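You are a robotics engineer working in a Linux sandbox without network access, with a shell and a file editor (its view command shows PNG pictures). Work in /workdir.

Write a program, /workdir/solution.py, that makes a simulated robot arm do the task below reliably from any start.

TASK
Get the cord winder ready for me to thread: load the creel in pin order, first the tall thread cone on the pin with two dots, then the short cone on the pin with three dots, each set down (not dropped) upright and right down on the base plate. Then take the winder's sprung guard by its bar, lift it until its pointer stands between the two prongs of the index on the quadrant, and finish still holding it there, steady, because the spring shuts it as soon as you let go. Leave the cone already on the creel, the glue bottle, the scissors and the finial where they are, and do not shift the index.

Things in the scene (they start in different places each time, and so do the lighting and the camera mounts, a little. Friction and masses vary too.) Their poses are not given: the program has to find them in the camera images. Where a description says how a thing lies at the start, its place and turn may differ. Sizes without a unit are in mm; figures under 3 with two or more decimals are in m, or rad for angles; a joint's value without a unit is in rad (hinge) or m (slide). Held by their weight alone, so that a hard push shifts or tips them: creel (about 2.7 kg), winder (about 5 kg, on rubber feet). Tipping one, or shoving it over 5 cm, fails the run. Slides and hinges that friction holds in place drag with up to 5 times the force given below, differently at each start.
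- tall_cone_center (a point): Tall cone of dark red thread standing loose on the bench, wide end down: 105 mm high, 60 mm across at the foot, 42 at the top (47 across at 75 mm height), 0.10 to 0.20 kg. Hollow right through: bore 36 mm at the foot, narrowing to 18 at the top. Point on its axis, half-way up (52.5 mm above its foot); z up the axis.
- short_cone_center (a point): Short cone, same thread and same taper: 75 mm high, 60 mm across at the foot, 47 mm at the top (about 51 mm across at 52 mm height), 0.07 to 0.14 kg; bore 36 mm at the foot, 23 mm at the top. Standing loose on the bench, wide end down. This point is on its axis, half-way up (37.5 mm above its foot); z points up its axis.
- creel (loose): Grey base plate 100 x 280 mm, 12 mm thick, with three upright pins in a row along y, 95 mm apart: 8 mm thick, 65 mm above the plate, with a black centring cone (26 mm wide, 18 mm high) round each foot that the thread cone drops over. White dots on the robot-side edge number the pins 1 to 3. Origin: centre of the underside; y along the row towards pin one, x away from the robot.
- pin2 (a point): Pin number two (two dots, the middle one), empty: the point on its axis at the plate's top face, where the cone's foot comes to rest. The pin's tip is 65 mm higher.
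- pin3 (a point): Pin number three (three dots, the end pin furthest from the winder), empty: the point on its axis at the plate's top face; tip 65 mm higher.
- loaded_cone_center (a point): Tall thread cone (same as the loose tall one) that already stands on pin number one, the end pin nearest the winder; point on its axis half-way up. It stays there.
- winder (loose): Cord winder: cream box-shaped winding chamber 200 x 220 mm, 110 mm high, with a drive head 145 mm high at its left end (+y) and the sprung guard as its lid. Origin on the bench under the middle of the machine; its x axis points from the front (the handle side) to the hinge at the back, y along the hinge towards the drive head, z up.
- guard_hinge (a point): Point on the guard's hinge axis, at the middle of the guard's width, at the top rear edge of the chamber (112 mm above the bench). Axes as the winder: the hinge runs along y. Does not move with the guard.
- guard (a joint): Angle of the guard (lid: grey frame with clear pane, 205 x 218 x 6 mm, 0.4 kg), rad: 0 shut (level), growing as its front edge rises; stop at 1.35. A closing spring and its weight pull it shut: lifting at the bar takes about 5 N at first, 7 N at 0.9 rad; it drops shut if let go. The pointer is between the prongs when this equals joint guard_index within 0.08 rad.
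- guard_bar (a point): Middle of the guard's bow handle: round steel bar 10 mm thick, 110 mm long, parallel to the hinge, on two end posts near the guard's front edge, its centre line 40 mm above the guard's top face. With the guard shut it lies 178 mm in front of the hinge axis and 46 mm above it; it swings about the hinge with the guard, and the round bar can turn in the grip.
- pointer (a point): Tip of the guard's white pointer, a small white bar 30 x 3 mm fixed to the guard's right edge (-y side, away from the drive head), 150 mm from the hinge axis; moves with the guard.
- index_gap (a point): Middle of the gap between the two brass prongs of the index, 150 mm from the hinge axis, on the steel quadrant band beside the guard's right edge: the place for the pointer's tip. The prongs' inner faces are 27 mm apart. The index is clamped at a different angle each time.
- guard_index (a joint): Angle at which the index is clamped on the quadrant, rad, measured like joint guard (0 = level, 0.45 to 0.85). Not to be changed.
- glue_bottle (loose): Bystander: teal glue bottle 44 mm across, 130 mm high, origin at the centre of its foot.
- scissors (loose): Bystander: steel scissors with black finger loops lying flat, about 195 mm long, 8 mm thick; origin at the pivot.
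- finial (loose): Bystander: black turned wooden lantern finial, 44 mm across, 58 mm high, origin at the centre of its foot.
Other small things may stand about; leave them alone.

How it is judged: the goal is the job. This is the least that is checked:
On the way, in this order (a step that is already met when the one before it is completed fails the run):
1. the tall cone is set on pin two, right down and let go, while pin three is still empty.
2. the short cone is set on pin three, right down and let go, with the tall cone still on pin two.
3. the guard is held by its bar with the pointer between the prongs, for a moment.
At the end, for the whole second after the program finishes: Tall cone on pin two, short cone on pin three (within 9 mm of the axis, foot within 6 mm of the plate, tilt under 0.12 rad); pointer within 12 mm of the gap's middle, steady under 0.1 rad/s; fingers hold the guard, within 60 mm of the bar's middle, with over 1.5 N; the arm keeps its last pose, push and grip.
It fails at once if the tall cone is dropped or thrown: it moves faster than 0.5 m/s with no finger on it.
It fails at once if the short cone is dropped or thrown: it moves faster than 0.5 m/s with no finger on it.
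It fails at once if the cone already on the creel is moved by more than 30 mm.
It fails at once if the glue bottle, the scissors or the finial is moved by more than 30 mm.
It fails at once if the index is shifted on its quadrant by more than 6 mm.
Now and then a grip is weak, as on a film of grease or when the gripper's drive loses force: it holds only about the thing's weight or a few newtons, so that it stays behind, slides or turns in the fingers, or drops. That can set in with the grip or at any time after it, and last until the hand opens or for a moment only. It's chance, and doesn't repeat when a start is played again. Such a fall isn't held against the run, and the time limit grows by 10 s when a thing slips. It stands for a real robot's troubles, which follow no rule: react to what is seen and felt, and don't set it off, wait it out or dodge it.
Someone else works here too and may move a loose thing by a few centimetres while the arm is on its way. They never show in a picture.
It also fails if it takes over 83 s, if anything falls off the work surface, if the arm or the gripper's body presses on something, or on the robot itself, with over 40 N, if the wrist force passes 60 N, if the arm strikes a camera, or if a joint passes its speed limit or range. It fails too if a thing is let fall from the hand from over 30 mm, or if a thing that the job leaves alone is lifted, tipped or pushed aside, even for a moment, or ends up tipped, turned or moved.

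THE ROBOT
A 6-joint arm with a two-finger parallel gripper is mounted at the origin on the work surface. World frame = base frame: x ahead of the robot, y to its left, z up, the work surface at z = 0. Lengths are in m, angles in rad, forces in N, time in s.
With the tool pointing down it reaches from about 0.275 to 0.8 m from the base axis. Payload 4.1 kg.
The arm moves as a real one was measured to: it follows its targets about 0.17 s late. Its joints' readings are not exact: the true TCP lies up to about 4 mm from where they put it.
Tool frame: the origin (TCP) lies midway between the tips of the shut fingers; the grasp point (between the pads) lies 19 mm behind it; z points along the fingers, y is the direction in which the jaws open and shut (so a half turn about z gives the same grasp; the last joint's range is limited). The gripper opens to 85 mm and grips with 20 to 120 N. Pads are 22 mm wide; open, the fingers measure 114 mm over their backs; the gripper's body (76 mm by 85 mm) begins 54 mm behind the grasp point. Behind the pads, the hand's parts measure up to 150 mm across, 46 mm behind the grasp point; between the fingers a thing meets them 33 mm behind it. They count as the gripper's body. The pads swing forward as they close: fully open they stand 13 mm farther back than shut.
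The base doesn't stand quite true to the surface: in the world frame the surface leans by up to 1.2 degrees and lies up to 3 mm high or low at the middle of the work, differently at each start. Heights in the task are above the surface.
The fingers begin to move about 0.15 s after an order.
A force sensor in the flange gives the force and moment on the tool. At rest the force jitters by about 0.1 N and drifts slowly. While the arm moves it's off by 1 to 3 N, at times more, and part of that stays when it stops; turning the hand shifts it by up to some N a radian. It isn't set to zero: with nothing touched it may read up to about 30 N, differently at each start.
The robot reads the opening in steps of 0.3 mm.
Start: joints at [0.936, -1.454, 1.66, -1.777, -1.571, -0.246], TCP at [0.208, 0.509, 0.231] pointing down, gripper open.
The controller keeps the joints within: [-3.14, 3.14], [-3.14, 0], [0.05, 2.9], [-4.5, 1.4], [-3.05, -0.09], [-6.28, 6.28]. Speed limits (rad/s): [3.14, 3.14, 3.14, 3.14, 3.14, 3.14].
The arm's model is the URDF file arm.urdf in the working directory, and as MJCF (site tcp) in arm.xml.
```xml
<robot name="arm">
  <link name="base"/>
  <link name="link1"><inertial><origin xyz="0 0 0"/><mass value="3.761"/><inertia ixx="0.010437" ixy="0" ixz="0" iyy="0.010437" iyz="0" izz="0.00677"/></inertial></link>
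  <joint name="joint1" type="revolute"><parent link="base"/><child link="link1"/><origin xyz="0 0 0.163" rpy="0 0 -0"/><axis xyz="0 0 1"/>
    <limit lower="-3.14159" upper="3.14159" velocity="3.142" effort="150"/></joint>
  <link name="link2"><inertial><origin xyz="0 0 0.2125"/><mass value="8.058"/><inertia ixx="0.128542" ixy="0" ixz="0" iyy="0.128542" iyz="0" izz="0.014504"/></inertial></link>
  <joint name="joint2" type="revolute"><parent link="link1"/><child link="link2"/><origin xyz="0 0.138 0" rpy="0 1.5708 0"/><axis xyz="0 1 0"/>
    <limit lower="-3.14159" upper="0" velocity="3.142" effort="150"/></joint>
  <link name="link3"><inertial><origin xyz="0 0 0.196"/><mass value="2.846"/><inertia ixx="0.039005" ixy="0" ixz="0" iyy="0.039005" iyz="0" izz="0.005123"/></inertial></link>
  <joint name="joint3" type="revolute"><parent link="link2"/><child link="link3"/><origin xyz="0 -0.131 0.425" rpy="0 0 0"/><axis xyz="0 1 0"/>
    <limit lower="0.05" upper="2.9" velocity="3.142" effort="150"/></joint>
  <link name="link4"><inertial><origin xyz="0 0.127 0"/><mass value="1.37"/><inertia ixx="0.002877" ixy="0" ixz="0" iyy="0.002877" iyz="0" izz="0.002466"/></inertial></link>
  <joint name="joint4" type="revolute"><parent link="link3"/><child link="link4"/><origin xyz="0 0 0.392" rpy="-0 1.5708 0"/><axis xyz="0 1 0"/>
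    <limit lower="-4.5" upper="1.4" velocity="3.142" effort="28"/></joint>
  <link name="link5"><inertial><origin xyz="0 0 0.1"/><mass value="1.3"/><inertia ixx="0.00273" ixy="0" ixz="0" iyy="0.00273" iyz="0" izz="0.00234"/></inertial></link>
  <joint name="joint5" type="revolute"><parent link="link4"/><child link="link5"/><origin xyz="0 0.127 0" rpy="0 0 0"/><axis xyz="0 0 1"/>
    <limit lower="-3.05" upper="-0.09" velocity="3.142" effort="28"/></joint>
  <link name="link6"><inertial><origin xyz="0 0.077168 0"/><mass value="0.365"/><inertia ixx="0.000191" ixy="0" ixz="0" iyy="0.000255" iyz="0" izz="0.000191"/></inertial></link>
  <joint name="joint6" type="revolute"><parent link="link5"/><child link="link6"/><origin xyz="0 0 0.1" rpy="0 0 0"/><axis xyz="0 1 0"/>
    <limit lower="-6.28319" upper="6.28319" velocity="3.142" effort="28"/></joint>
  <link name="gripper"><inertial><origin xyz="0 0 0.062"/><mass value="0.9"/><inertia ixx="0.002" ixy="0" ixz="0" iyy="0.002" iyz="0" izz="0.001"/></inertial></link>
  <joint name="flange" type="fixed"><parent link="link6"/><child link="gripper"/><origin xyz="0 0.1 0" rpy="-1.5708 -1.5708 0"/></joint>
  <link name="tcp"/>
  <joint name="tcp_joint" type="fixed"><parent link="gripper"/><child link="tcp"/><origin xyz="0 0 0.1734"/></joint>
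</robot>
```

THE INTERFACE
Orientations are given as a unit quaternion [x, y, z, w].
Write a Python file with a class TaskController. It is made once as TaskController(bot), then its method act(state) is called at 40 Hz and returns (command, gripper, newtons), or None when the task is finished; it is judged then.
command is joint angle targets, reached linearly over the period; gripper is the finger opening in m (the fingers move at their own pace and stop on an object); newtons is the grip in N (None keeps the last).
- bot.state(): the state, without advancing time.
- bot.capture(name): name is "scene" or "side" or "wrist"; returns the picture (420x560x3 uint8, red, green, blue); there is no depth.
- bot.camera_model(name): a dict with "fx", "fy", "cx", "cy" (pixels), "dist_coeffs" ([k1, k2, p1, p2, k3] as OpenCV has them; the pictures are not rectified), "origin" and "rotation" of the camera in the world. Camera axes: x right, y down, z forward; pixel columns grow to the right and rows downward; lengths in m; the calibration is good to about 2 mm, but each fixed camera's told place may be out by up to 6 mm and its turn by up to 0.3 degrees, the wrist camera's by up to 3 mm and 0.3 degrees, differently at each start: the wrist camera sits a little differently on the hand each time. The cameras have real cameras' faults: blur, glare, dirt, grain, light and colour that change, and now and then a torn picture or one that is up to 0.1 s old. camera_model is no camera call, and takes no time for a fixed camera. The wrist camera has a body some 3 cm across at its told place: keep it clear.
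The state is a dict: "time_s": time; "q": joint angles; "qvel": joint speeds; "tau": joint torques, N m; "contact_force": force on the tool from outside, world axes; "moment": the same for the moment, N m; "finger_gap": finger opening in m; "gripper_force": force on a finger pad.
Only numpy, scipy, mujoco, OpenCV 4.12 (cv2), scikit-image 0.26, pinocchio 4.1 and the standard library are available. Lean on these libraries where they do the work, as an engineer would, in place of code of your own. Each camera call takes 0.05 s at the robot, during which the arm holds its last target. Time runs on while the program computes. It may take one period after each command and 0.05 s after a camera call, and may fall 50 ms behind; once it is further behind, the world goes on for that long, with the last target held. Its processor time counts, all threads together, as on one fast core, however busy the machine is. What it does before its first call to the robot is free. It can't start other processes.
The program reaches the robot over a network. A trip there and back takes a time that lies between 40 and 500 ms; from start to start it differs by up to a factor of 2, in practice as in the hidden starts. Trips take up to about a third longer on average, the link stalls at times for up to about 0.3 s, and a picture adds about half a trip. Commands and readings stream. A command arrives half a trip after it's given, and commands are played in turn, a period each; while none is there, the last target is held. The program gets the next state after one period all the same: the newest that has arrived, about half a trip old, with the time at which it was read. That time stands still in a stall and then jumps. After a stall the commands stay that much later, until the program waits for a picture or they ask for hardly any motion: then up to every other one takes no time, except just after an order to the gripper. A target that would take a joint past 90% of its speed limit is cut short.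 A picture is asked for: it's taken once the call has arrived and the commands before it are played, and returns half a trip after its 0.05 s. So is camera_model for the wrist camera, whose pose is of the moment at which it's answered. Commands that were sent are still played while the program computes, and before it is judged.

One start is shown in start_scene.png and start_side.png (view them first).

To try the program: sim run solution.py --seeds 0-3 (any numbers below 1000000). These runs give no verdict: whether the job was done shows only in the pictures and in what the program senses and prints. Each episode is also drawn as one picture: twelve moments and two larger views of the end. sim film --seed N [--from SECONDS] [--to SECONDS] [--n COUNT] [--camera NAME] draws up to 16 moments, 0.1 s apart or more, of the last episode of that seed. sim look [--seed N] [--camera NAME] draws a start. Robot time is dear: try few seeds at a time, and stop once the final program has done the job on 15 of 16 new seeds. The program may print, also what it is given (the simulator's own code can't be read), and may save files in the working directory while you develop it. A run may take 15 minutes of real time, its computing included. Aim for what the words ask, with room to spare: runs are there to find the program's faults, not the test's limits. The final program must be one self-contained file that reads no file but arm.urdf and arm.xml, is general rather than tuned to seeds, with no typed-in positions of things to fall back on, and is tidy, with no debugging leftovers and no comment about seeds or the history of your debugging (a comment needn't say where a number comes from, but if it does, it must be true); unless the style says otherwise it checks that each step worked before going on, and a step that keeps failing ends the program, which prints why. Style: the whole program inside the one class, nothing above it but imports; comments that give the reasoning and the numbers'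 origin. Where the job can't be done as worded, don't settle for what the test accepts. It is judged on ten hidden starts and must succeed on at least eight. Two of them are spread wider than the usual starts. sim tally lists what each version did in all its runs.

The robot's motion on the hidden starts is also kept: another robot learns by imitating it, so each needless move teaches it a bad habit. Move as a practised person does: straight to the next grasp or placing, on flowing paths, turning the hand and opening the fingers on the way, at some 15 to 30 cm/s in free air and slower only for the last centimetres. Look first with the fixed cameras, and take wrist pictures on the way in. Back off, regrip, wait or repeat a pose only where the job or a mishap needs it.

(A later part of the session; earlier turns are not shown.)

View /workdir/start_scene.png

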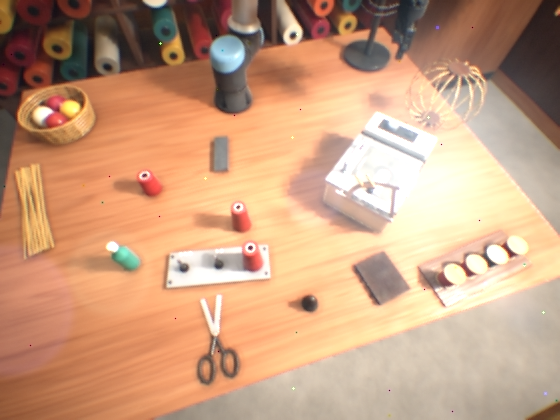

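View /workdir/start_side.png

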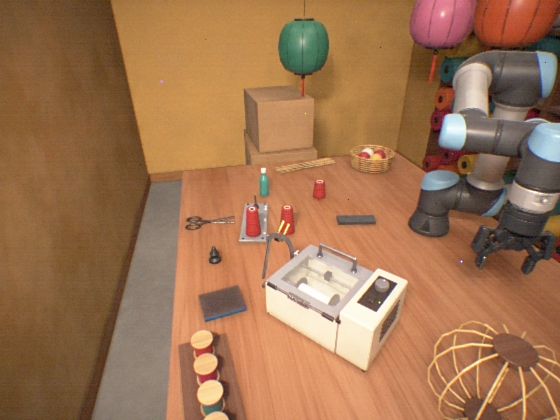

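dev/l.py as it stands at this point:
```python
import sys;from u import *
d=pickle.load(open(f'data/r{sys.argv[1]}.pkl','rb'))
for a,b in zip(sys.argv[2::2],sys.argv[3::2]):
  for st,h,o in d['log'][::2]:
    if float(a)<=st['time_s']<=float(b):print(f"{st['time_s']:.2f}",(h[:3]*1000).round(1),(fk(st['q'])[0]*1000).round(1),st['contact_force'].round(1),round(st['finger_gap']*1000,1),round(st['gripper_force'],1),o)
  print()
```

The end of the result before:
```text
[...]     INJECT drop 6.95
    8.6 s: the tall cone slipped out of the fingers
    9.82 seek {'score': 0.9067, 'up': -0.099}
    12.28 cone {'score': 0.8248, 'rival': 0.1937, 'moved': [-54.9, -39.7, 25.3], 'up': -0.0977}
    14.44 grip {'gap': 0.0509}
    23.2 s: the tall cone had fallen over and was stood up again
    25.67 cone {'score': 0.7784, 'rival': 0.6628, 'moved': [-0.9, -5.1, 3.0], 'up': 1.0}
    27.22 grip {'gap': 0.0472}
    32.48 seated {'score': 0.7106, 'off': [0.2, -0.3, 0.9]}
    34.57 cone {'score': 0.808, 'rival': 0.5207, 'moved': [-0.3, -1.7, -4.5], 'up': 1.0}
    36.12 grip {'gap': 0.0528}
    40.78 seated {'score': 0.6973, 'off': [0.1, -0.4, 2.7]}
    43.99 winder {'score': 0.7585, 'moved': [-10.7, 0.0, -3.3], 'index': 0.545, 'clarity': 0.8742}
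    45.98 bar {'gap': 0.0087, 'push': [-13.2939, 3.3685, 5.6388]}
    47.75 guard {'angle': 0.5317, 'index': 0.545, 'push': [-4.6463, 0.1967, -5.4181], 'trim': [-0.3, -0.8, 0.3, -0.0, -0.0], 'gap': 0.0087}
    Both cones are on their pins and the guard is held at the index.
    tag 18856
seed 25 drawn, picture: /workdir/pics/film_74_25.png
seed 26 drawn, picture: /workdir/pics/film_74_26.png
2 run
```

```bash
cd /workdir; python dev/l.py 45095 7.2 7.8 19.0 20.0 | cut -c1-100; sim film --seed 26 --from 12 --to 25 --n 16 --camera side
```

View /workdir/pics/film_74_25.png

```text
7.22 [ 483.4 -358.    79.1] [ 483.4 -358.    80. ] [-5.2  0.9 -0.3] 56.1 0.0 0.0
7.28 [ 483.3 -358.1   77.9] [ 483.4 -358.    80.2] [-5.   0.8 -0.5] 56.1 0.0 0.0
7.33 [ 483.3 -358.1   76.3] [ 483.4 -358.    80.1] [-5.1  0.8 -0.9] 52.6 0.0 0.0
7.38 [ 483.3 -358.1   76.9] [ 483.4 -358.    79.9] [-5.2  1.3  8.8] 45.3 12.0 0.0
7.39 [ 483.3 -358.1   80.1] [ 483.6 -358.2   80.1] [-5.7  1.2 10.8] 44.4 29.5 0.078
7.39 [ 483.3 -358.1   80.1] [ 483.6 -358.2   80.1] [-5.7  1.2 10.8] 44.4 29.5 0.078
7.53 [ 483.3 -358.1   80.1] [ 484.  -359.    79.6] [-12.4   8.2  38.7] 44.4 33.1 0.078
7.58 [ 483.3 -358.1   80.1] [ 484.2 -359.2   79.5] [-13.4   9.3  44.4] 44.4 33.8 0.078
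7.62 [ 483.3 -358.1   80.1] [ 484.2 -359.2   79.7] [-11.7   7.6  34.6] 44.4 32.5 0.078
7.67 [ 483.3 -358.1   80.1] [ 484.1 -358.9   80. ] [-7.4  4.2 18.3] 44.4 30.4 0.078
7.72 [ 483.3 -358.1   80.1] [ 483.9 -358.6   80.1] [-5.   0.7  0.9] 45.8 2.8 0.078
7.77 [ 483.3 -358.1   80.1] [ 483.5 -358.3   79.7] [-5.3  0.9 -0.2] 51.5 0.0 0.078

19.01 [493.1 -77.2  89.2] [466.8 -70.7  50.8] [-5.5  0.9 -0.9] 58.0 30.0 0.0
19.06 [504.2 -79.9  95.6] [469.2 -71.4  59.2] [-5.9  0.6  0.1] 58.0 30.0 0.0
19.11 [515.5 -82.7 102.9] [473.1 -72.3  67.3] [-6.7  0.4 -0.2] 58.0 30.0 0.0
19.16 [526.9 -85.5 110.6] [479.  -73.8  74.7] [-7.2  1.3 -0.8] 58.0 30.0 0.0
19.20 [538.3 -88.3 118.2] [485.2 -75.3  80.5] [-5.9  1.2 -0.1] 58.0 30.0 0.0
19.25 [549.9 -91.1 125.3] [494.1 -77.6  87.4] [-5.5  1.3 -1. ] 58.0 30.0 0.0
19.30 [561.8 -94.  131.6] [503.9 -80.   94.5] [-6.3  0.8 -0.3] 58.0 30.0 0.0
19.36 [574.2 -97.1 136.7] [516.2 -83.1 103. ] [-6.   1.   0.4] 58.0 30.0 0.0
19.41 [ 586.6 -100.1  139.7] [527.3 -85.8 110.3] [-5.5  0.7 -0.7] 58.0 30.0 0.0
19.45 [ 598.  -102.9  140.1] [536.7 -88.1 116.3] [-5.6  0.1 -0.9] 55.6 30.0 0.0
19.51 [ 607.3 -105.2  143. ] [550.3 -91.4 124.1] [-5.4  1.8 -0.4] 47.2 30.0 0.0
19.56 [ 610.8 -106.1  143.7] [562.2 -94.4 129.9] [-5.7  0.7 -0.1] 39.8 30.0 0.078
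19.61 [ 610.8 -106.1  143.7] [574.2 -97.3 134.2] [-5.7  0.7  0.1] 32.2 30.0 0.078
19.66 [ 610.8 -106.1  143.7] [ 585.4 -100.1  137.4] [-5.  -0.1  0.2] 24.7 30.0 0.078
19.71 [ 610.8 -106.1  143.7] [ 594.9 -102.4  139.9] [-3.9  0.3  0.9] 17.3 30.0 0.078
19.76 [ 610.8 -106.1  143.7] [ 601.5 -104.   141.5] [-4.  -0.1 -0.4] 9.8 30.0 0.078
19.81 [ 610.8 -106.1  143.7] [ 605.4 -104.9  142.3] [-4.4  0.5  0.1] 10.8 30.0 0.078
19.86 [ 610.8 -106.1  143.7] [ 607.7 -105.4  142.9] [-4.9  0.1 -0.4] 18.2 30.0 0.078
19.90 [ 610.8 -106.1  143.7] [ 608.9 -105.7  143.2] [-5.2  0.7 -0.4] 24.4 30.0 0.078
19.96 [ 610.8 -106.1  143.7] [ 609.8 -105.9  143.4] [-5.4  0.6 -0.6] 33.1 30.0 0.078

picture: /workdir/pics/part_0_26.png
```

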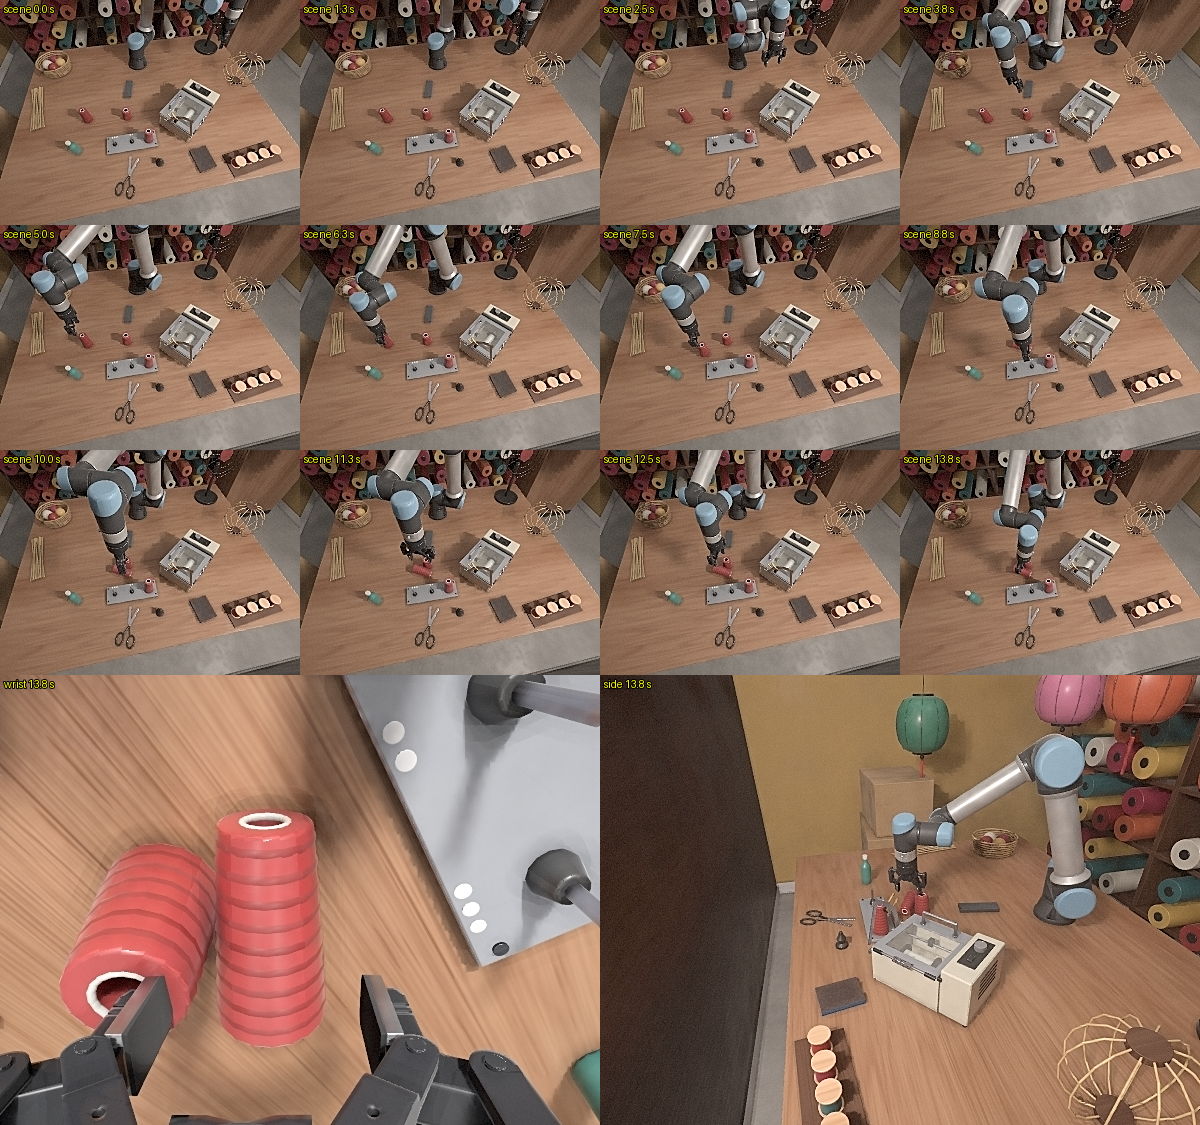

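View /workdir/pics/part_0_26.png

```bash
cd /workdir; sed -n 1,480p solution.py
```

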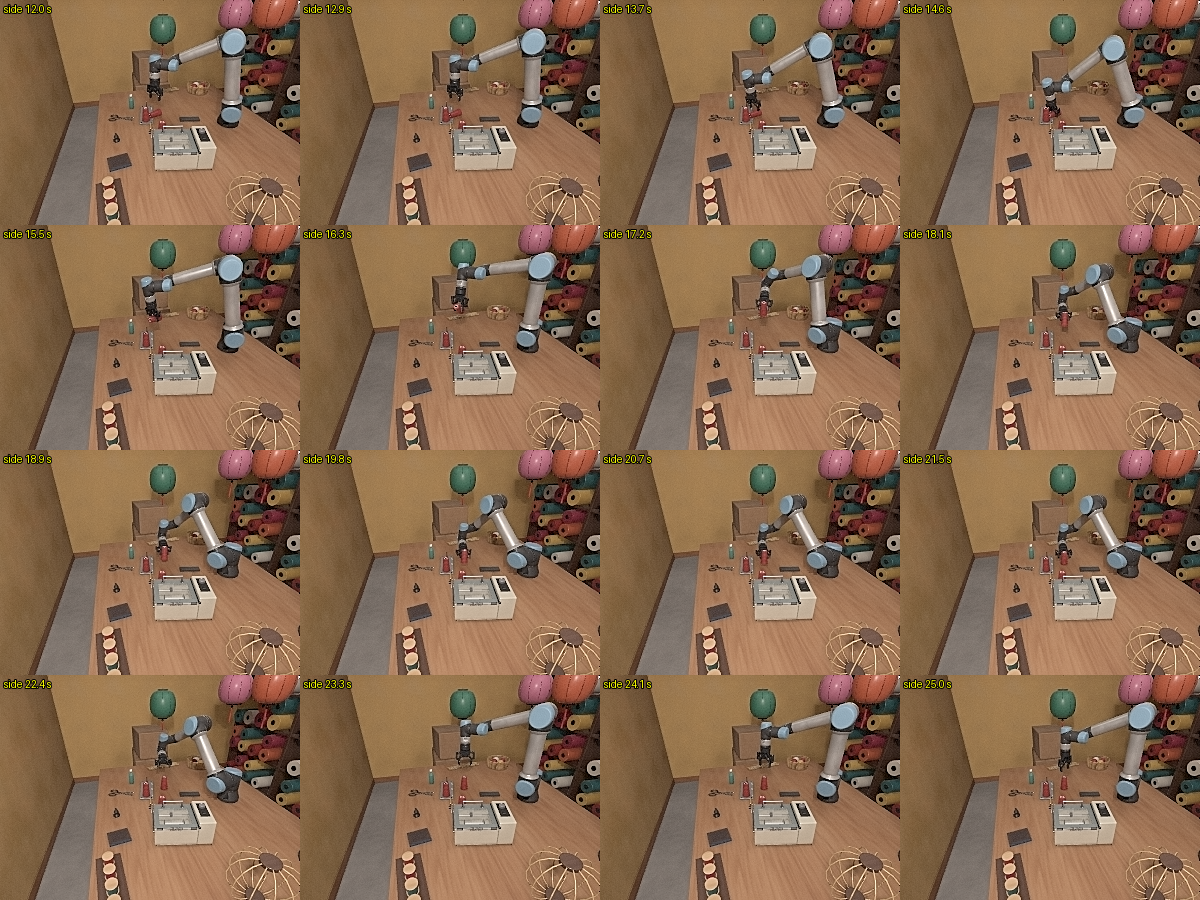

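```text
from types import SimpleNamespace

import cv2
import mujoco
import numpy as np
from scipy.spatial.transform import Rotation


class TaskController:
    """Loads two thread cones on the creel, then holds the winder's guard at its index.

    Things are found by matching their outlines with the pictures: roughly with the fixed
    cameras, then finely with one wrist picture on the way in. The job is a generator that
    yields one command a period. A thing's pose is a 4x4 matrix; the hand's is the vector
    (x, y, z, heading of the wrist camera's side, lean about the jaws' direction).
    Sizes come from the task's text unless they are marked as measured.
    """

    PERIOD = 0.025
    UP = np.array([0.0, 0.0, 1.0])
    TRIES = 6

    # Speeds in m/s. Orders take effect some 0.3 s after the reading that caused them, so a
    # touch at the creeping speed overshoots by only 3 mm.
    FREE, NEAR, CREEP = 0.28, 0.15, 0.005
    TURN_RADIUS = 0.16      # a radian of turn counts as this much path: under 1.8 rad/s
    GRIP, TIGHT = 30.0, 60.0    # 30 N is ample for a 2 N cone and for the guard's 7 N
    BUMP = 20.0             # well above the force sensor's error in motion

    # Cones: height, radii of the top and of its bore, and the height at which the pads' middle
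    # goes, which leaves 10 mm between the cone's top and the palm.
    TALL = SimpleNamespace(name="tall cone", height=0.105, top=0.021, bore=0.009, hold=0.080, pin=2)
    SHORT = SimpleNamespace(name="short cone", height=0.075, top=0.0235, bore=0.0115, hold=0.050, pin=3)
    FOOT = 0.030
    TAPER = 0.018 / 0.105   # loss of diameter per height
    CONE_OPENING = 0.078    # 12 mm to spare on each side at the fingertips
    PADS = 0.019            # from the TCP back to the middle of the pads
    PLATE, PIN_TIP, PIN_PITCH = 0.012, 0.077, 0.095

    # The winder's frame here lies on the bench under the middle of the chamber.
    HINGE = np.array([0.100, 0.0, 0.112])
    BAR = np.array([-0.078, 0.0, 0.158])
    BAR_BEARING = np.arctan2(0.046, 0.178)      # of the bar from the hinge, with the guard shut
    BAR_OPENING = 0.045
    OVER_WINDER = 0.285     # the quadrant and its index reach 0.25 (measured)

    # What an edge looks like: weights on the step, from outside to inside, in the pictures'
    # three channels (brightness, redness, warmth). ANY accepts every kind of step.
    ANY, DARK, LIGHT = (0, 0, 0), (-1, 0, 0), (1, 0, 0)
    RED, CORE, GREY, BRASS, PANE = (0, 1, 0), (0.5, -0.7, 0), (0, 0, -1), (0, 0, 1), (0, 0, 2)

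    def __init__(self, bot):
        cv2.setNumThreads(1)
        self.model = mujoco.MjModel.from_xml_path("arm.xml")
        self.data = mujoco.MjData(self.model)
        self.creel_edges = self.creel_outline()
        self.winder_edges = np.vstack([self.guard_outline(), self.body_outline()])
        self.index_edges = self.index_outline()
        self.bot = bot
        self.lenses = {}
        self.cones = {}         # last known poses, by name
        self.unseen = 0         # vain looks in a row; each shifts the next viewpoint, away from any glare
        self.missing = False    # the cone in turn is not at its last known pose
        self.dropped = None     # name of the cone that last slipped out of the fingers
        self.grip = None        # set while a cone is held
        self.offsets = []       # how far off the jaws' middle each held cone seemed
        self.index = None       # the index's angle, once read
        self.opening, self.squeeze = self.CONE_OPENING, self.GRIP
        self.steps = self.job()

    def act(self, state):
        self.state = state
        try:
            return next(self.steps, None)
        except RuntimeError as reason:
            print(f"Stopped: {reason}")
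            return None

    # ------------------------------------------------------------------ the job

    def job(self):
        self.q = np.array(self.state["q"])
        tool = self.forward(self.q)
        self.hand = np.r_[tool[:3, 3], self.heading(tool), 0.0]
        # The wrist camera's place on the hand is asked for once, at rest; from then on its
        # pose follows from the joint readings without a trip over the network.
        self.wrist_model = self.bot.camera_model("wrist")
        self.mount = np.linalg.inv(tool) @ self.camera_pose(self.wrist_model)
        self.survey()
        for cone in (self.TALL, self.SHORT):
            yield from self.persist(f"load the {cone.name}", self.load, cone)
        yield from self.persist("hold the guard at the index", self.open_guard)
        print("Both cones are on their pins and the guard is held at the index.")

    def persist(self, what, attempt, *args):
        """Repeats an attempt, which returns None for success or else what went wrong."""
        for _ in range(self.TRIES):
            trouble = yield from attempt(*args)
            if trouble is None:
                return
            print(f"{self.state['time_s']:.1f} s: {trouble}")
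        raise RuntimeError(f"could not {what} in {self.TRIES} tries: {trouble}")

    def load(self, cone):
        """One try at taking a cone from wherever it is to its pin."""
        if self.grip is None:
            trouble = (yield from self.seek(cone)) or (yield from self.pick(cone))
            if trouble or self.grip is None:
                return trouble
        trouble = (yield from self.carry(cone)) or (yield from self.place(cone))
        if self.grip is not None and self.slipped_out(cone):
            self.dropped = cone.name
            # Unless it simply stayed behind, it may be anywhere near.
            self.missing = np.linalg.norm(self.tcp()[:2] - self.cones[cone.name][:2, 3]) > 0.04
            yield from self.let_go(self.CONE_OPENING)
        return trouble

    def other(self, cone):
        return self.SHORT if cone is self.TALL else self.TALL

    def on_pin(self, cone):
        """Whether the cone was last seen upright round its pin and down on the plate (the bore has 5 mm of play)."""
        pose = self.cones[cone.name]
        off = pose[:3, 3] - self.apply(self.creel, self.pin(cone.pin))
        return np.hypot(*off[:2]) < 0.007 and off[2] < 0.006 and pose[2, 2] > np.cos(0.1)

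    def seek(self, cone):
        """If the cone has gone missing, looks for it from higher up and with the scene camera."""
        if not self.missing:
            return None
        self.opening = self.CONE_OPENING
        spot = self.hand[:2] + (self.cones[cone.name][:2, 3] - self.hand[:2]) * min(0.5 * self.unseen, 1)
        trouble = yield from self.travel(np.r_[spot, self.OVER_WINDER + 0.03 * self.unseen, self.hand[3], 0])
        if trouble:
            return trouble
        other, loaded = self.other(cone), self.apply(self.creel, self.pin(1))
        for camera in ("wrist", "scene"):
            view = (yield from self.glance()) if camera == "wrist" else self.look(camera)
            for peak in self.red_peaks(view, 4):
                pose, score = self.find_cone_anyhow(view, cone, peak, 0.04)
                self.note('seek', view=view, pose=pose, score=score, cone=cone, up=pose[2, 2])
                if np.linalg.norm(pose[:3, 3] - loaded) > 0.03 and score > max(0.55, self.find_cone(view, other, peak, 0.04)[1]):
                    if pose[2, 2] > 0.9 and np.linalg.norm(pose[:3, 3] - self.cones[other.name][:3, 3]) < 0.03:
                        self.cones[other.name] = self.cones[cone.name]      # each was taken for the other
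                    self.cones[cone.name], self.missing, self.unseen = pose, False, 0
                    return None
        self.unseen += 1
        return f"the {cone.name} is nowhere to be seen"

    def pick(self, cone):
        """Grips the cone from above, unless it turns out to be on its pin already, or to have fallen over."""
        known, other = self.cones[cone.name], self.other(cone)
        if known[2, 2] > 0.7:
            foot = known[:3, 3]
            heading = self.free_heading(cone, foot, self.heading(self.creel) - np.pi / 2)
        else:
            foot = self.apply(known, cone.height / 2 * self.UP) - self.FOOT * self.UP
            heading = self.wrapped(np.arctan2(known[1, 2], known[0, 2]))
        # The picture is taken as late as is safe, in case the cone was moved meanwhile.
        self.opening = self.CONE_OPENING
        trouble = yield from self.travel(np.r_[foot + (cone.height + 0.045) * self.UP, heading, 0])
        if trouble:
            return trouble
        view = yield from self.glance()
        # A close neighbour decides how the hand may be turned, and must not be taken for this cone.
        if np.linalg.norm(self.cones[other.name][:3, 3] - foot) < 0.15:
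            pose, score = self.find_cone(view, other, self.cones[other.name][:3, 3], 0.024)
            if score > 0.5:
                self.cones[other.name] = pose
                self.hide(view, self.cone_hull(other, pose))
        pose, score = self.find_cone_anyhow(view, cone, foot, 0.06)
        rival = self.find_cone(view, other, pose[:3, 3], 0.02)[1]
        self.note('cone', view=view, pose=pose, score=score, rival=rival, moved=pose[:3, 3] - foot, cone=cone, up=pose[2, 2])
        if score < max(0.45, rival - 0.08):
            self.missing = True
            return f"the {cone.name} is not where it was"
        self.cones[cone.name] = pose
        if pose[2, 2] < 0.7:
            return (yield from self.stand_up(cone)) or f"the {cone.name} had fallen over and was stood up again"
        if np.linalg.norm(pose[:2, 3] - self.apply(self.creel, self.pin(cone.pin))[:2]) < 0.03:
            self.hide(view, self.cone_hull(cone, pose))
            self.update_creel(view)
            if self.on_pin(cone):
                return None
        hang = cone.hold - self.PADS - 0.002        # half open, the pads stand back a little
        middle = self.apply(pose, cone.hold * self.UP)
        heading = self.free_heading(cone, middle - cone.hold * self.UP, heading)
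        over = np.r_[middle + (cone.height - cone.hold + 0.025) * self.UP, heading, 0]
        grasp = np.r_[middle + (hang - cone.hold) * self.UP, heading, 0]
        return (yield from self.take(cone, over, grasp, hang))

    def take(self, cone, over, grasp, hang):
        """Goes down by way of one pose to another and shuts the fingers on the cone."""
        trouble = yield from self.move([(over, self.NEAR), (grasp, self.NEAR)], self.bump_watch())
        if trouble:
            return trouble
        zero = self.force()
        yield from self.close()
        self.note('grip', gap=self.state["finger_gap"])
        if not 2 * cone.top < self.state["finger_gap"] < 2 * self.FOOT + 0.004:
            yield from self.let_go(self.CONE_OPENING)
            return f"the fingers missed the {cone.name}"
        # hang is how far the cone reaches below the TCP. The gap is noted less two steps of its
        # reading, so that only a real slide takes it lower.
        self.grip = SimpleNamespace(hang=hang, gap=self.state["finger_gap"] - 0.0006, zero=zero)
        return None

    def stand_up(self, cone):
        """Grips a fallen cone across its middle, turns it upright with the hand and stands it on free bench."""
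        pose = self.cones[cone.name]
        hold, lean = 0.6 * cone.height, -0.26       # leaning 15 degrees now spares the hand lying quite level later
        heading = self.wrapped(np.arctan2(pose[1, 2], pose[0, 2]))
        turn = self.orientation(heading, lean)
        # The fingertips reach just past the cone's axis, so that the palm stays clear of its side.
        grasp = np.r_[self.apply(pose, hold * self.UP) + 0.011 * turn[:, 2], heading, lean]
        bench = pose[2, 3] - self.FOOT
        self.opening = 0.072
        trouble = yield from self.take(cone, np.r_[grasp[:3] + 0.1 * self.UP, heading, lean], grasp, hold)
        if trouble:
            return trouble
        axis, foot = turn.T @ pose[:3, 2], turn.T @ (pose[:3, 3] - grasp[:3])
        lean = np.arctan2(axis[0], -axis[2])
        spot, heading = self.free_lane(cone, lean)
        turn = self.orientation(heading, lean)
        seat = np.r_[np.r_[spot, bench] - turn @ foot, heading, lean]
        # At 0.25 m the cone swings clear of all but the quadrant.
        report = yield from self.move([(np.r_[grasp[:2], 0.25, grasp[3:]], self.FREE), (np.r_[seat[:2], 0.25, seat[3:]], self.NEAR),
                                       (np.r_[seat[:2], seat[2] + 0.04, seat[3:]], self.NEAR)], lambda: self.mind_grip(cone))
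        if report is None:
            yield from self.wait(0.3, lambda: self.mind_grip(cone))
            seat[2] += self.grip.hang - hold
            report = yield from self.lower(cone, seat, self.force(), doubt=0.008)
        yield from self.let_go(self.CONE_OPENING)
        self.cones[cone.name], self.missing = self.frame(np.r_[spot, bench]), report is not None
        back = self.hand[:3] - 0.05 * turn[:, 2]
        yield from self.move([(np.r_[back, self.hand[3:]], self.NEAR), (np.r_[back[:2], 0.2, self.hand[3:]], self.FREE),
                              (np.r_[spot, 0.2, self.hand[3], 0], self.FREE)])
        return report

    def slipped_out(self, cone):
        return self.state["finger_gap"] < 2 * cone.top - 0.005

    def mind_grip(self, cone):
        """Reports a lost cone. If it only slides, the taper tells how far, and the hand rises as much."""
        if self.slipped_out(cone):
            return f"the {cone.name} slipped out of the fingers"
        slide = np.clip((self.grip.gap - max(self.state["finger_gap"], 2 * cone.top)) / self.TAPER, 0, 0.1 * self.PERIOD)
        self.grip.gap -= slide * self.TAPER
        self.grip.hang += slide
        self.hand[2] += slide
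        return None

    def carry(self, cone):
        """Takes the held cone to 22 mm over its pin's tip, which covers the bench's unknown lean."""
        pin = self.apply(self.creel, self.pin(cone.pin))
        heading = self.free_heading(cone, pin, self.heading(self.creel) - np.pi / 2)
        hover = np.r_[pin + (self.PIN_TIP - self.PLATE + 0.022 + self.grip.hang) * self.UP, heading, 0]
        hover[:3] += self.unseen * np.array([-0.015 * np.cos(heading), -0.015 * np.sin(heading), 0.025])
        bumped, start = self.bump_watch(self.grip.zero), self.hand.copy()
        foot, hang = self.cones[cone.name][:3, 3], self.grip.hang
        weak = f"the grip on the {cone.name} is weak"

        def watch():
            report = self.mind_grip(cone) or bumped()
            if np.linalg.norm(self.tcp()[:2] - foot[:2]) < 0.01:
                # A grip that fails while the cone is still over its place is best renewed there.
                return report or (weak if self.state["gripper_force"] < 0.3 * self.GRIP else None)
            if self.grip.hang > hang + 0.002:
                self.squeeze = self.TIGHT
            return report

        trouble = yield from self.travel(hover, cone, watch)
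        if trouble == weak:
            yield from self.wait(0.3, lambda: self.mind_grip(cone))     # the arm is still catching up
            start[2] = foot[2] + self.grip.hang
            yield from self.lower(cone, start, self.grip.zero, doubt=0.003)
            yield from self.let_go(self.CONE_OPENING)
        return trouble

    def lower(self, cone, seat, zero, doubt=0.0):
        """Lowers the held cone until it is felt to stand, as it should with the hand at seat, give or take doubt."""
        hang = self.grip.hang

        def feel():
            push = self.force() - zero
            self.give(push * [1, 1, 0], 4.0)
            high = self.tcp()[2] - seat[2] - (self.grip.hang - hang) > 0.008 + doubt
            if push[2] > (10.0 if high else 4.0):
                self.hand[2] = self.tcp()[2]
                return f"the {cone.name} caught on something" if high else "down"
            return self.mind_grip(cone)

        # The hand is lined up while the cone's foot is still a centimetre over a pin's tip.
        legs = [(0.078, self.NEAR), (0.016 + doubt, self.NEAR), (0.003 + doubt, 0.04), (-0.012 - doubt, self.CREEP)]
        report = yield from self.move([(np.r_[seat[:2], min(seat[2] + above, self.hand[2]), seat[3:]], speed)
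                                       for above, speed in legs], feel)
        # If the way runs out unfelt, a weak grip has let the fingers slide down the standing cone.
        return None if report == "down" else report

    def place(self, cone):
        """Lowers the held cone over its pin until the plate is felt, lets go, and sees that it stands."""
        # Cone and creel are measured in one picture, so the camera's and the arm's errors cancel.
        view = yield from self.glance(lambda: self.mind_grip(cone))
        tool = self.forward(self.state["q"])
        pose, score = self.find_held(view, cone, tool)
        held = np.linalg.inv(tool) @ pose
        self.note('held', view=SimpleNamespace(**{**vars(view), 'image': view.image.copy()}), pose=pose, score=score, cone=cone, local=held[:3, 3], axis=held[:3, 2], hang=self.grip.hang)
        trouble = self.mind_grip(cone)
        if trouble or score < 0.4:
            return trouble or f"the {cone.name} is not to be seen in the fingers"
        self.hide(view, self.cone_hull(cone, pose))
        if not self.update_creel(view):
            self.unseen += 1
            return "the creel is not to be seen"
        self.unseen = 0
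        self.offsets.append(self.apply(held, cone.hold * self.UP)[1])

        # A cone that has turned in the fingers is stood upright by leaning the hand.
        turned = np.arctan2(held[0, 2], -held[2, 2])
        lean = turned if abs(turned) > 0.06 else 0.0
        pin = self.apply(self.creel, self.pin(cone.pin))
        seat = np.r_[pin - self.orientation(self.hand[3], lean) @ held[:3, 3], self.hand[3], lean]
        # Of the two heights, the one seen now and the one known from the grasp, the higher is the safer.
        seat[2] = max(seat[2], pin[2] + self.grip.hang)
        trouble = yield from self.lower(cone, seat, self.force())
        self.note('touch', off=self.tcp() - seat[:3], kin=self.tcp()[2] - pin[2] - self.grip.hang)
        if trouble:
            return trouble
        yield from self.let_go(self.CONE_OPENING)
        view = self.look("wrist")
        self.cones[cone.name], score = self.find_cone(view, cone, pin, 0.012)
        self.note('seated', view=view, pose=self.cones[cone.name], score=score, cone=cone, off=self.cones[cone.name][:3, 3] - pin)
        return None if score > 0.35 and self.on_pin(cone) else f"the {cone.name} does not seem to be right down on its pin"

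    def open_guard(self):
        """One try at gripping the guard's bar and lifting it to the index."""
        if self.index is None:
            trouble = yield from self.read_winder()
            if trouble:
                return trouble
        self.opening = self.BAR_OPENING
        trouble = yield from self.move([(self.at_bar(0, 0.07), self.FREE), (self.at_bar(0), self.NEAR)], self.bump_watch())
        if trouble:
            self.index = None
            return trouble
        zero = self.force()
        yield from self.close()
        gap = self.state["finger_gap"]
        self.note('bar', gap=gap, push=(self.force() - zero) @ self.winder[:3, :3])
        if not 0.006 < gap < 0.014:
            self.index = None
            yield from self.let_go(self.BAR_OPENING)
            return "the fingers missed the bar"

        def feel():
            # The hinge leaves the bar one way to go; across that way the hand yields.
            angle = self.guard_angle() + self.BAR_BEARING
            way = self.winder[:3, :3] @ [np.sin(angle), 0, np.cos(angle)]
            push = self.force() - zero
            self.give(push - way * (push @ way), 5.0)
            return "the bar slipped out of the fingers" if self.state["finger_gap"] < 0.004 else None

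        def swing(start, end):
            origin = self.hand - self.at_bar(start)
            return self.move([(origin + self.at_bar(angle), 0.10) for angle in np.linspace(start, end, 30)[1:]], feel)

        trouble = (yield from swing(0, self.index)) or (yield from self.wait(0.35, feel))
        self.note('lifted', angle=self.guard_angle(), index=self.index)
        # A third of the index's tolerance is made good.
        if not trouble and abs(self.guard_angle() - self.index) > 0.027:
            trouble = (yield from swing(self.guard_angle(), self.index)) or (yield from self.wait(0.35, feel))
        load = np.linalg.norm(self.force() - zero)
        self.note('guard', angle=self.guard_angle(), index=self.index, push=(self.force() - zero) @ self.winder[:3, :3], trim=self.hand - self.at_bar(self.index), gap=self.state["finger_gap"])
        if not trouble:
            # The spring pulls with 5 to 7 N, and the fingers must still be shut on the bar.
            if load > 3 and abs(self.state["finger_gap"] - gap) < 0.002 and abs(self.guard_angle() - self.index) < 0.04:
                return None
            trouble = "the guard is not firmly held at the index"
            yield from swing(self.guard_angle(), 0)
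        yield from self.let_go(self.BAR_OPENING)
        return trouble

    def read_winder(self):
        """Finds the winder and the index's angle with the wrist camera, on the way to the bar."""
        # The hand comes in past the quadrant, leaning so that the camera sees the prongs against
        # the grey guard, and most of the guard clear of the fingers.
        self.opening = self.CONE_OPENING
        spot = self.apply(self.winder, [-0.07 - 0.03 * self.unseen, -0.10 - 0.02 * self.unseen, self.OVER_WINDER])
        trouble = yield from self.travel(np.r_[spot, self.heading(self.winder) - np.pi / 2, -0.22])
        if trouble:
            return trouble
        view = yield from self.glance()
        pose, score = self.relocate(view, self.winder_edges, self.winder)
        self.unseen += 1
        if score < 0.45:
            found = self.find_winder([self.look("scene"), self.look("side")])
            self.winder = self.winder if found is None else found
            return "the winder is not where it was"
        old, self.winder = self.winder, pose
        angles = np.arange(0.38, 0.92, 0.005)
        scores = [self.score(view, self.index_edges, self.swung(angle)) for angle in angles]
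        self.note('winder', view=view, pose=self.winder, score=score, moved=self.winder[:3, 3] - old[:3, 3], index=angles[np.argmax(scores)], clarity=max(scores), ipose=self.swung(angles[np.argmax(scores)]))
        # The cones were held midway between the jaws: wherever they seemed to be instead is the
        # camera's sideways error, which would otherwise make the fingers shove the bar.
        if self.offsets:
            self.winder = self.frame(-np.mean(self.offsets) * self.forward(self.q)[:3, 1]) @ pose
        if max(scores) < 0.3:
            return "the index is not to be seen"
        self.index, self.unseen = angles[np.argmax(scores)], 0
        return None

    def at_bar(self, angle, above=0.0):
        """The hand's pose that holds the bar at a guard angle.

        The hand stays upright, so that the front finger comes to lie under the load like a hook.
        The bar turns in the grip and rolls down the pads by its radius, 5 mm, per radian.
        """
        lift = above + 0.005 * angle - self.PADS
        return np.r_[self.apply(self.swung(angle), self.BAR) + lift * self.UP, self.heading(self.winder) - np.pi / 2, 0]

    def guard_angle(self):
        """The held guard's angle, from how far back the fingers are: a slide along them does not alter that."""
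        ahead = (self.HINGE - self.apply(np.linalg.inv(self.winder), self.tcp() + self.PADS * self.UP))[0]
        return np.arccos(min(ahead / np.linalg.norm(self.BAR - self.HINGE), 1)) - self.BAR_BEARING

    def note(self, *a, **k):
        pass

    # ------------------------------------------------------------------ keeping clear

    def obstacles(self, skip):
        """Everything tall as upright posts (x, y, top, radius), less the cone being handled."""
        posts = [(*self.bottle[:2], 0.13, 0.03),
                 (*self.apply(self.creel, self.pin(1))[:2], self.PLATE + self.TALL.height, 0.027)]
        posts += [(*self.apply(self.creel, self.pin(number))[:2], self.PIN_TIP, 0.005) for number in (2, 3)]
        for cone in (self.TALL, self.SHORT):
            if cone is not skip:
                foot = self.cones[cone.name][:3, 3]
                posts.append((*foot[:2], foot[2] + cone.height, 0.027))
        # The winder: guard, drive head with its knob, bar, and the arc of the quadrant and index.
        tops = [(x, y, 0.12 if y < 0.11 else 0.165) for x in np.linspace(-0.1, 0.095, 9) for y in np.linspace(-0.105, 0.185, 12)]
        tops += [self.BAR + [0, y, 0.005] for y in np.linspace(-0.05, 0.05, 5)]
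        tops += [self.HINGE + [-0.16 * np.cos(angle), -0.125, min(0.17 * np.sin(angle), 0.14)] for angle in np.linspace(0, 1.5, 12)]
        return np.vstack([posts, np.c_[self.apply(self.winder, tops), np.full(len(tops), 0.01)]])

    def free_heading(self, cone, foot, wish):
        """The heading nearest the wish at which the open hand has 2 cm of room round a cone standing at foot."""
        posts = self.obstacles(cone)
        posts = posts[np.linalg.norm(posts[:, :2] - foot[:2], axis=1) > 0.02]
        tcp = foot[2] + cone.hold - self.PADS
        # Fingers, knuckles, body and camera as boxes: middle along x, half sizes, underside above the TCP.
        boxes = [(0, 0.014, 0.054, 0.0), (0, 0.02, 0.075, 0.045), (0, 0.038, 0.043, 0.07), (0.065, 0.035, 0.03, 0.12)]

        def merit(heading):
            local = (posts[:, :2] - foot[:2]) @ self.frame([0, 0, 0], heading)[:2, :2]
            room = 0.02
            for middle, half_x, half_y, underside in boxes:
                beside = np.linalg.norm(np.maximum(abs(local - [middle, 0]) - [half_x, half_y], 0), axis=1) - posts[:, 3]
                room = min(room, np.maximum(beside, tcp + underside - posts[:, 2]).min())
            return room - 0.003 * abs(heading - wish)
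        return max(wish + np.linspace(-1.6, 1.6, 33), key=merit)

    @staticmethod
    def wrapped(heading):
        """The same heading within half a turn of -0.5, the middle of those used, which keeps joint 6 well inside its range."""
        return (heading + 0.5 + np.pi) % (2 * np.pi) - np.pi - 0.5

    def free_lane(self, cone, lean):
        """A near spot on the bench, and a heading, at which the nearly level hand can stand a cone.

        The hand points across the arm's reach and a little inwards, which keeps the wrist's
        joints 9 cm or more above the bench and well within their ranges.
        """
        posts, options = self.obstacles(cone), []
        for radius in (0.36, 0.40, 0.44, 0.48):
            for bearing in np.arange(-1.0, 0.3, 0.1):
                spot = radius * np.array([np.cos(bearing), np.sin(bearing)])
                for side in (1, -1):
                    heading = self.wrapped(bearing + side * 1.9)
                    lane = spot - np.linspace(0, 0.32, 9)[:, None] * self.orientation(heading, lean)[:2, 2]
```

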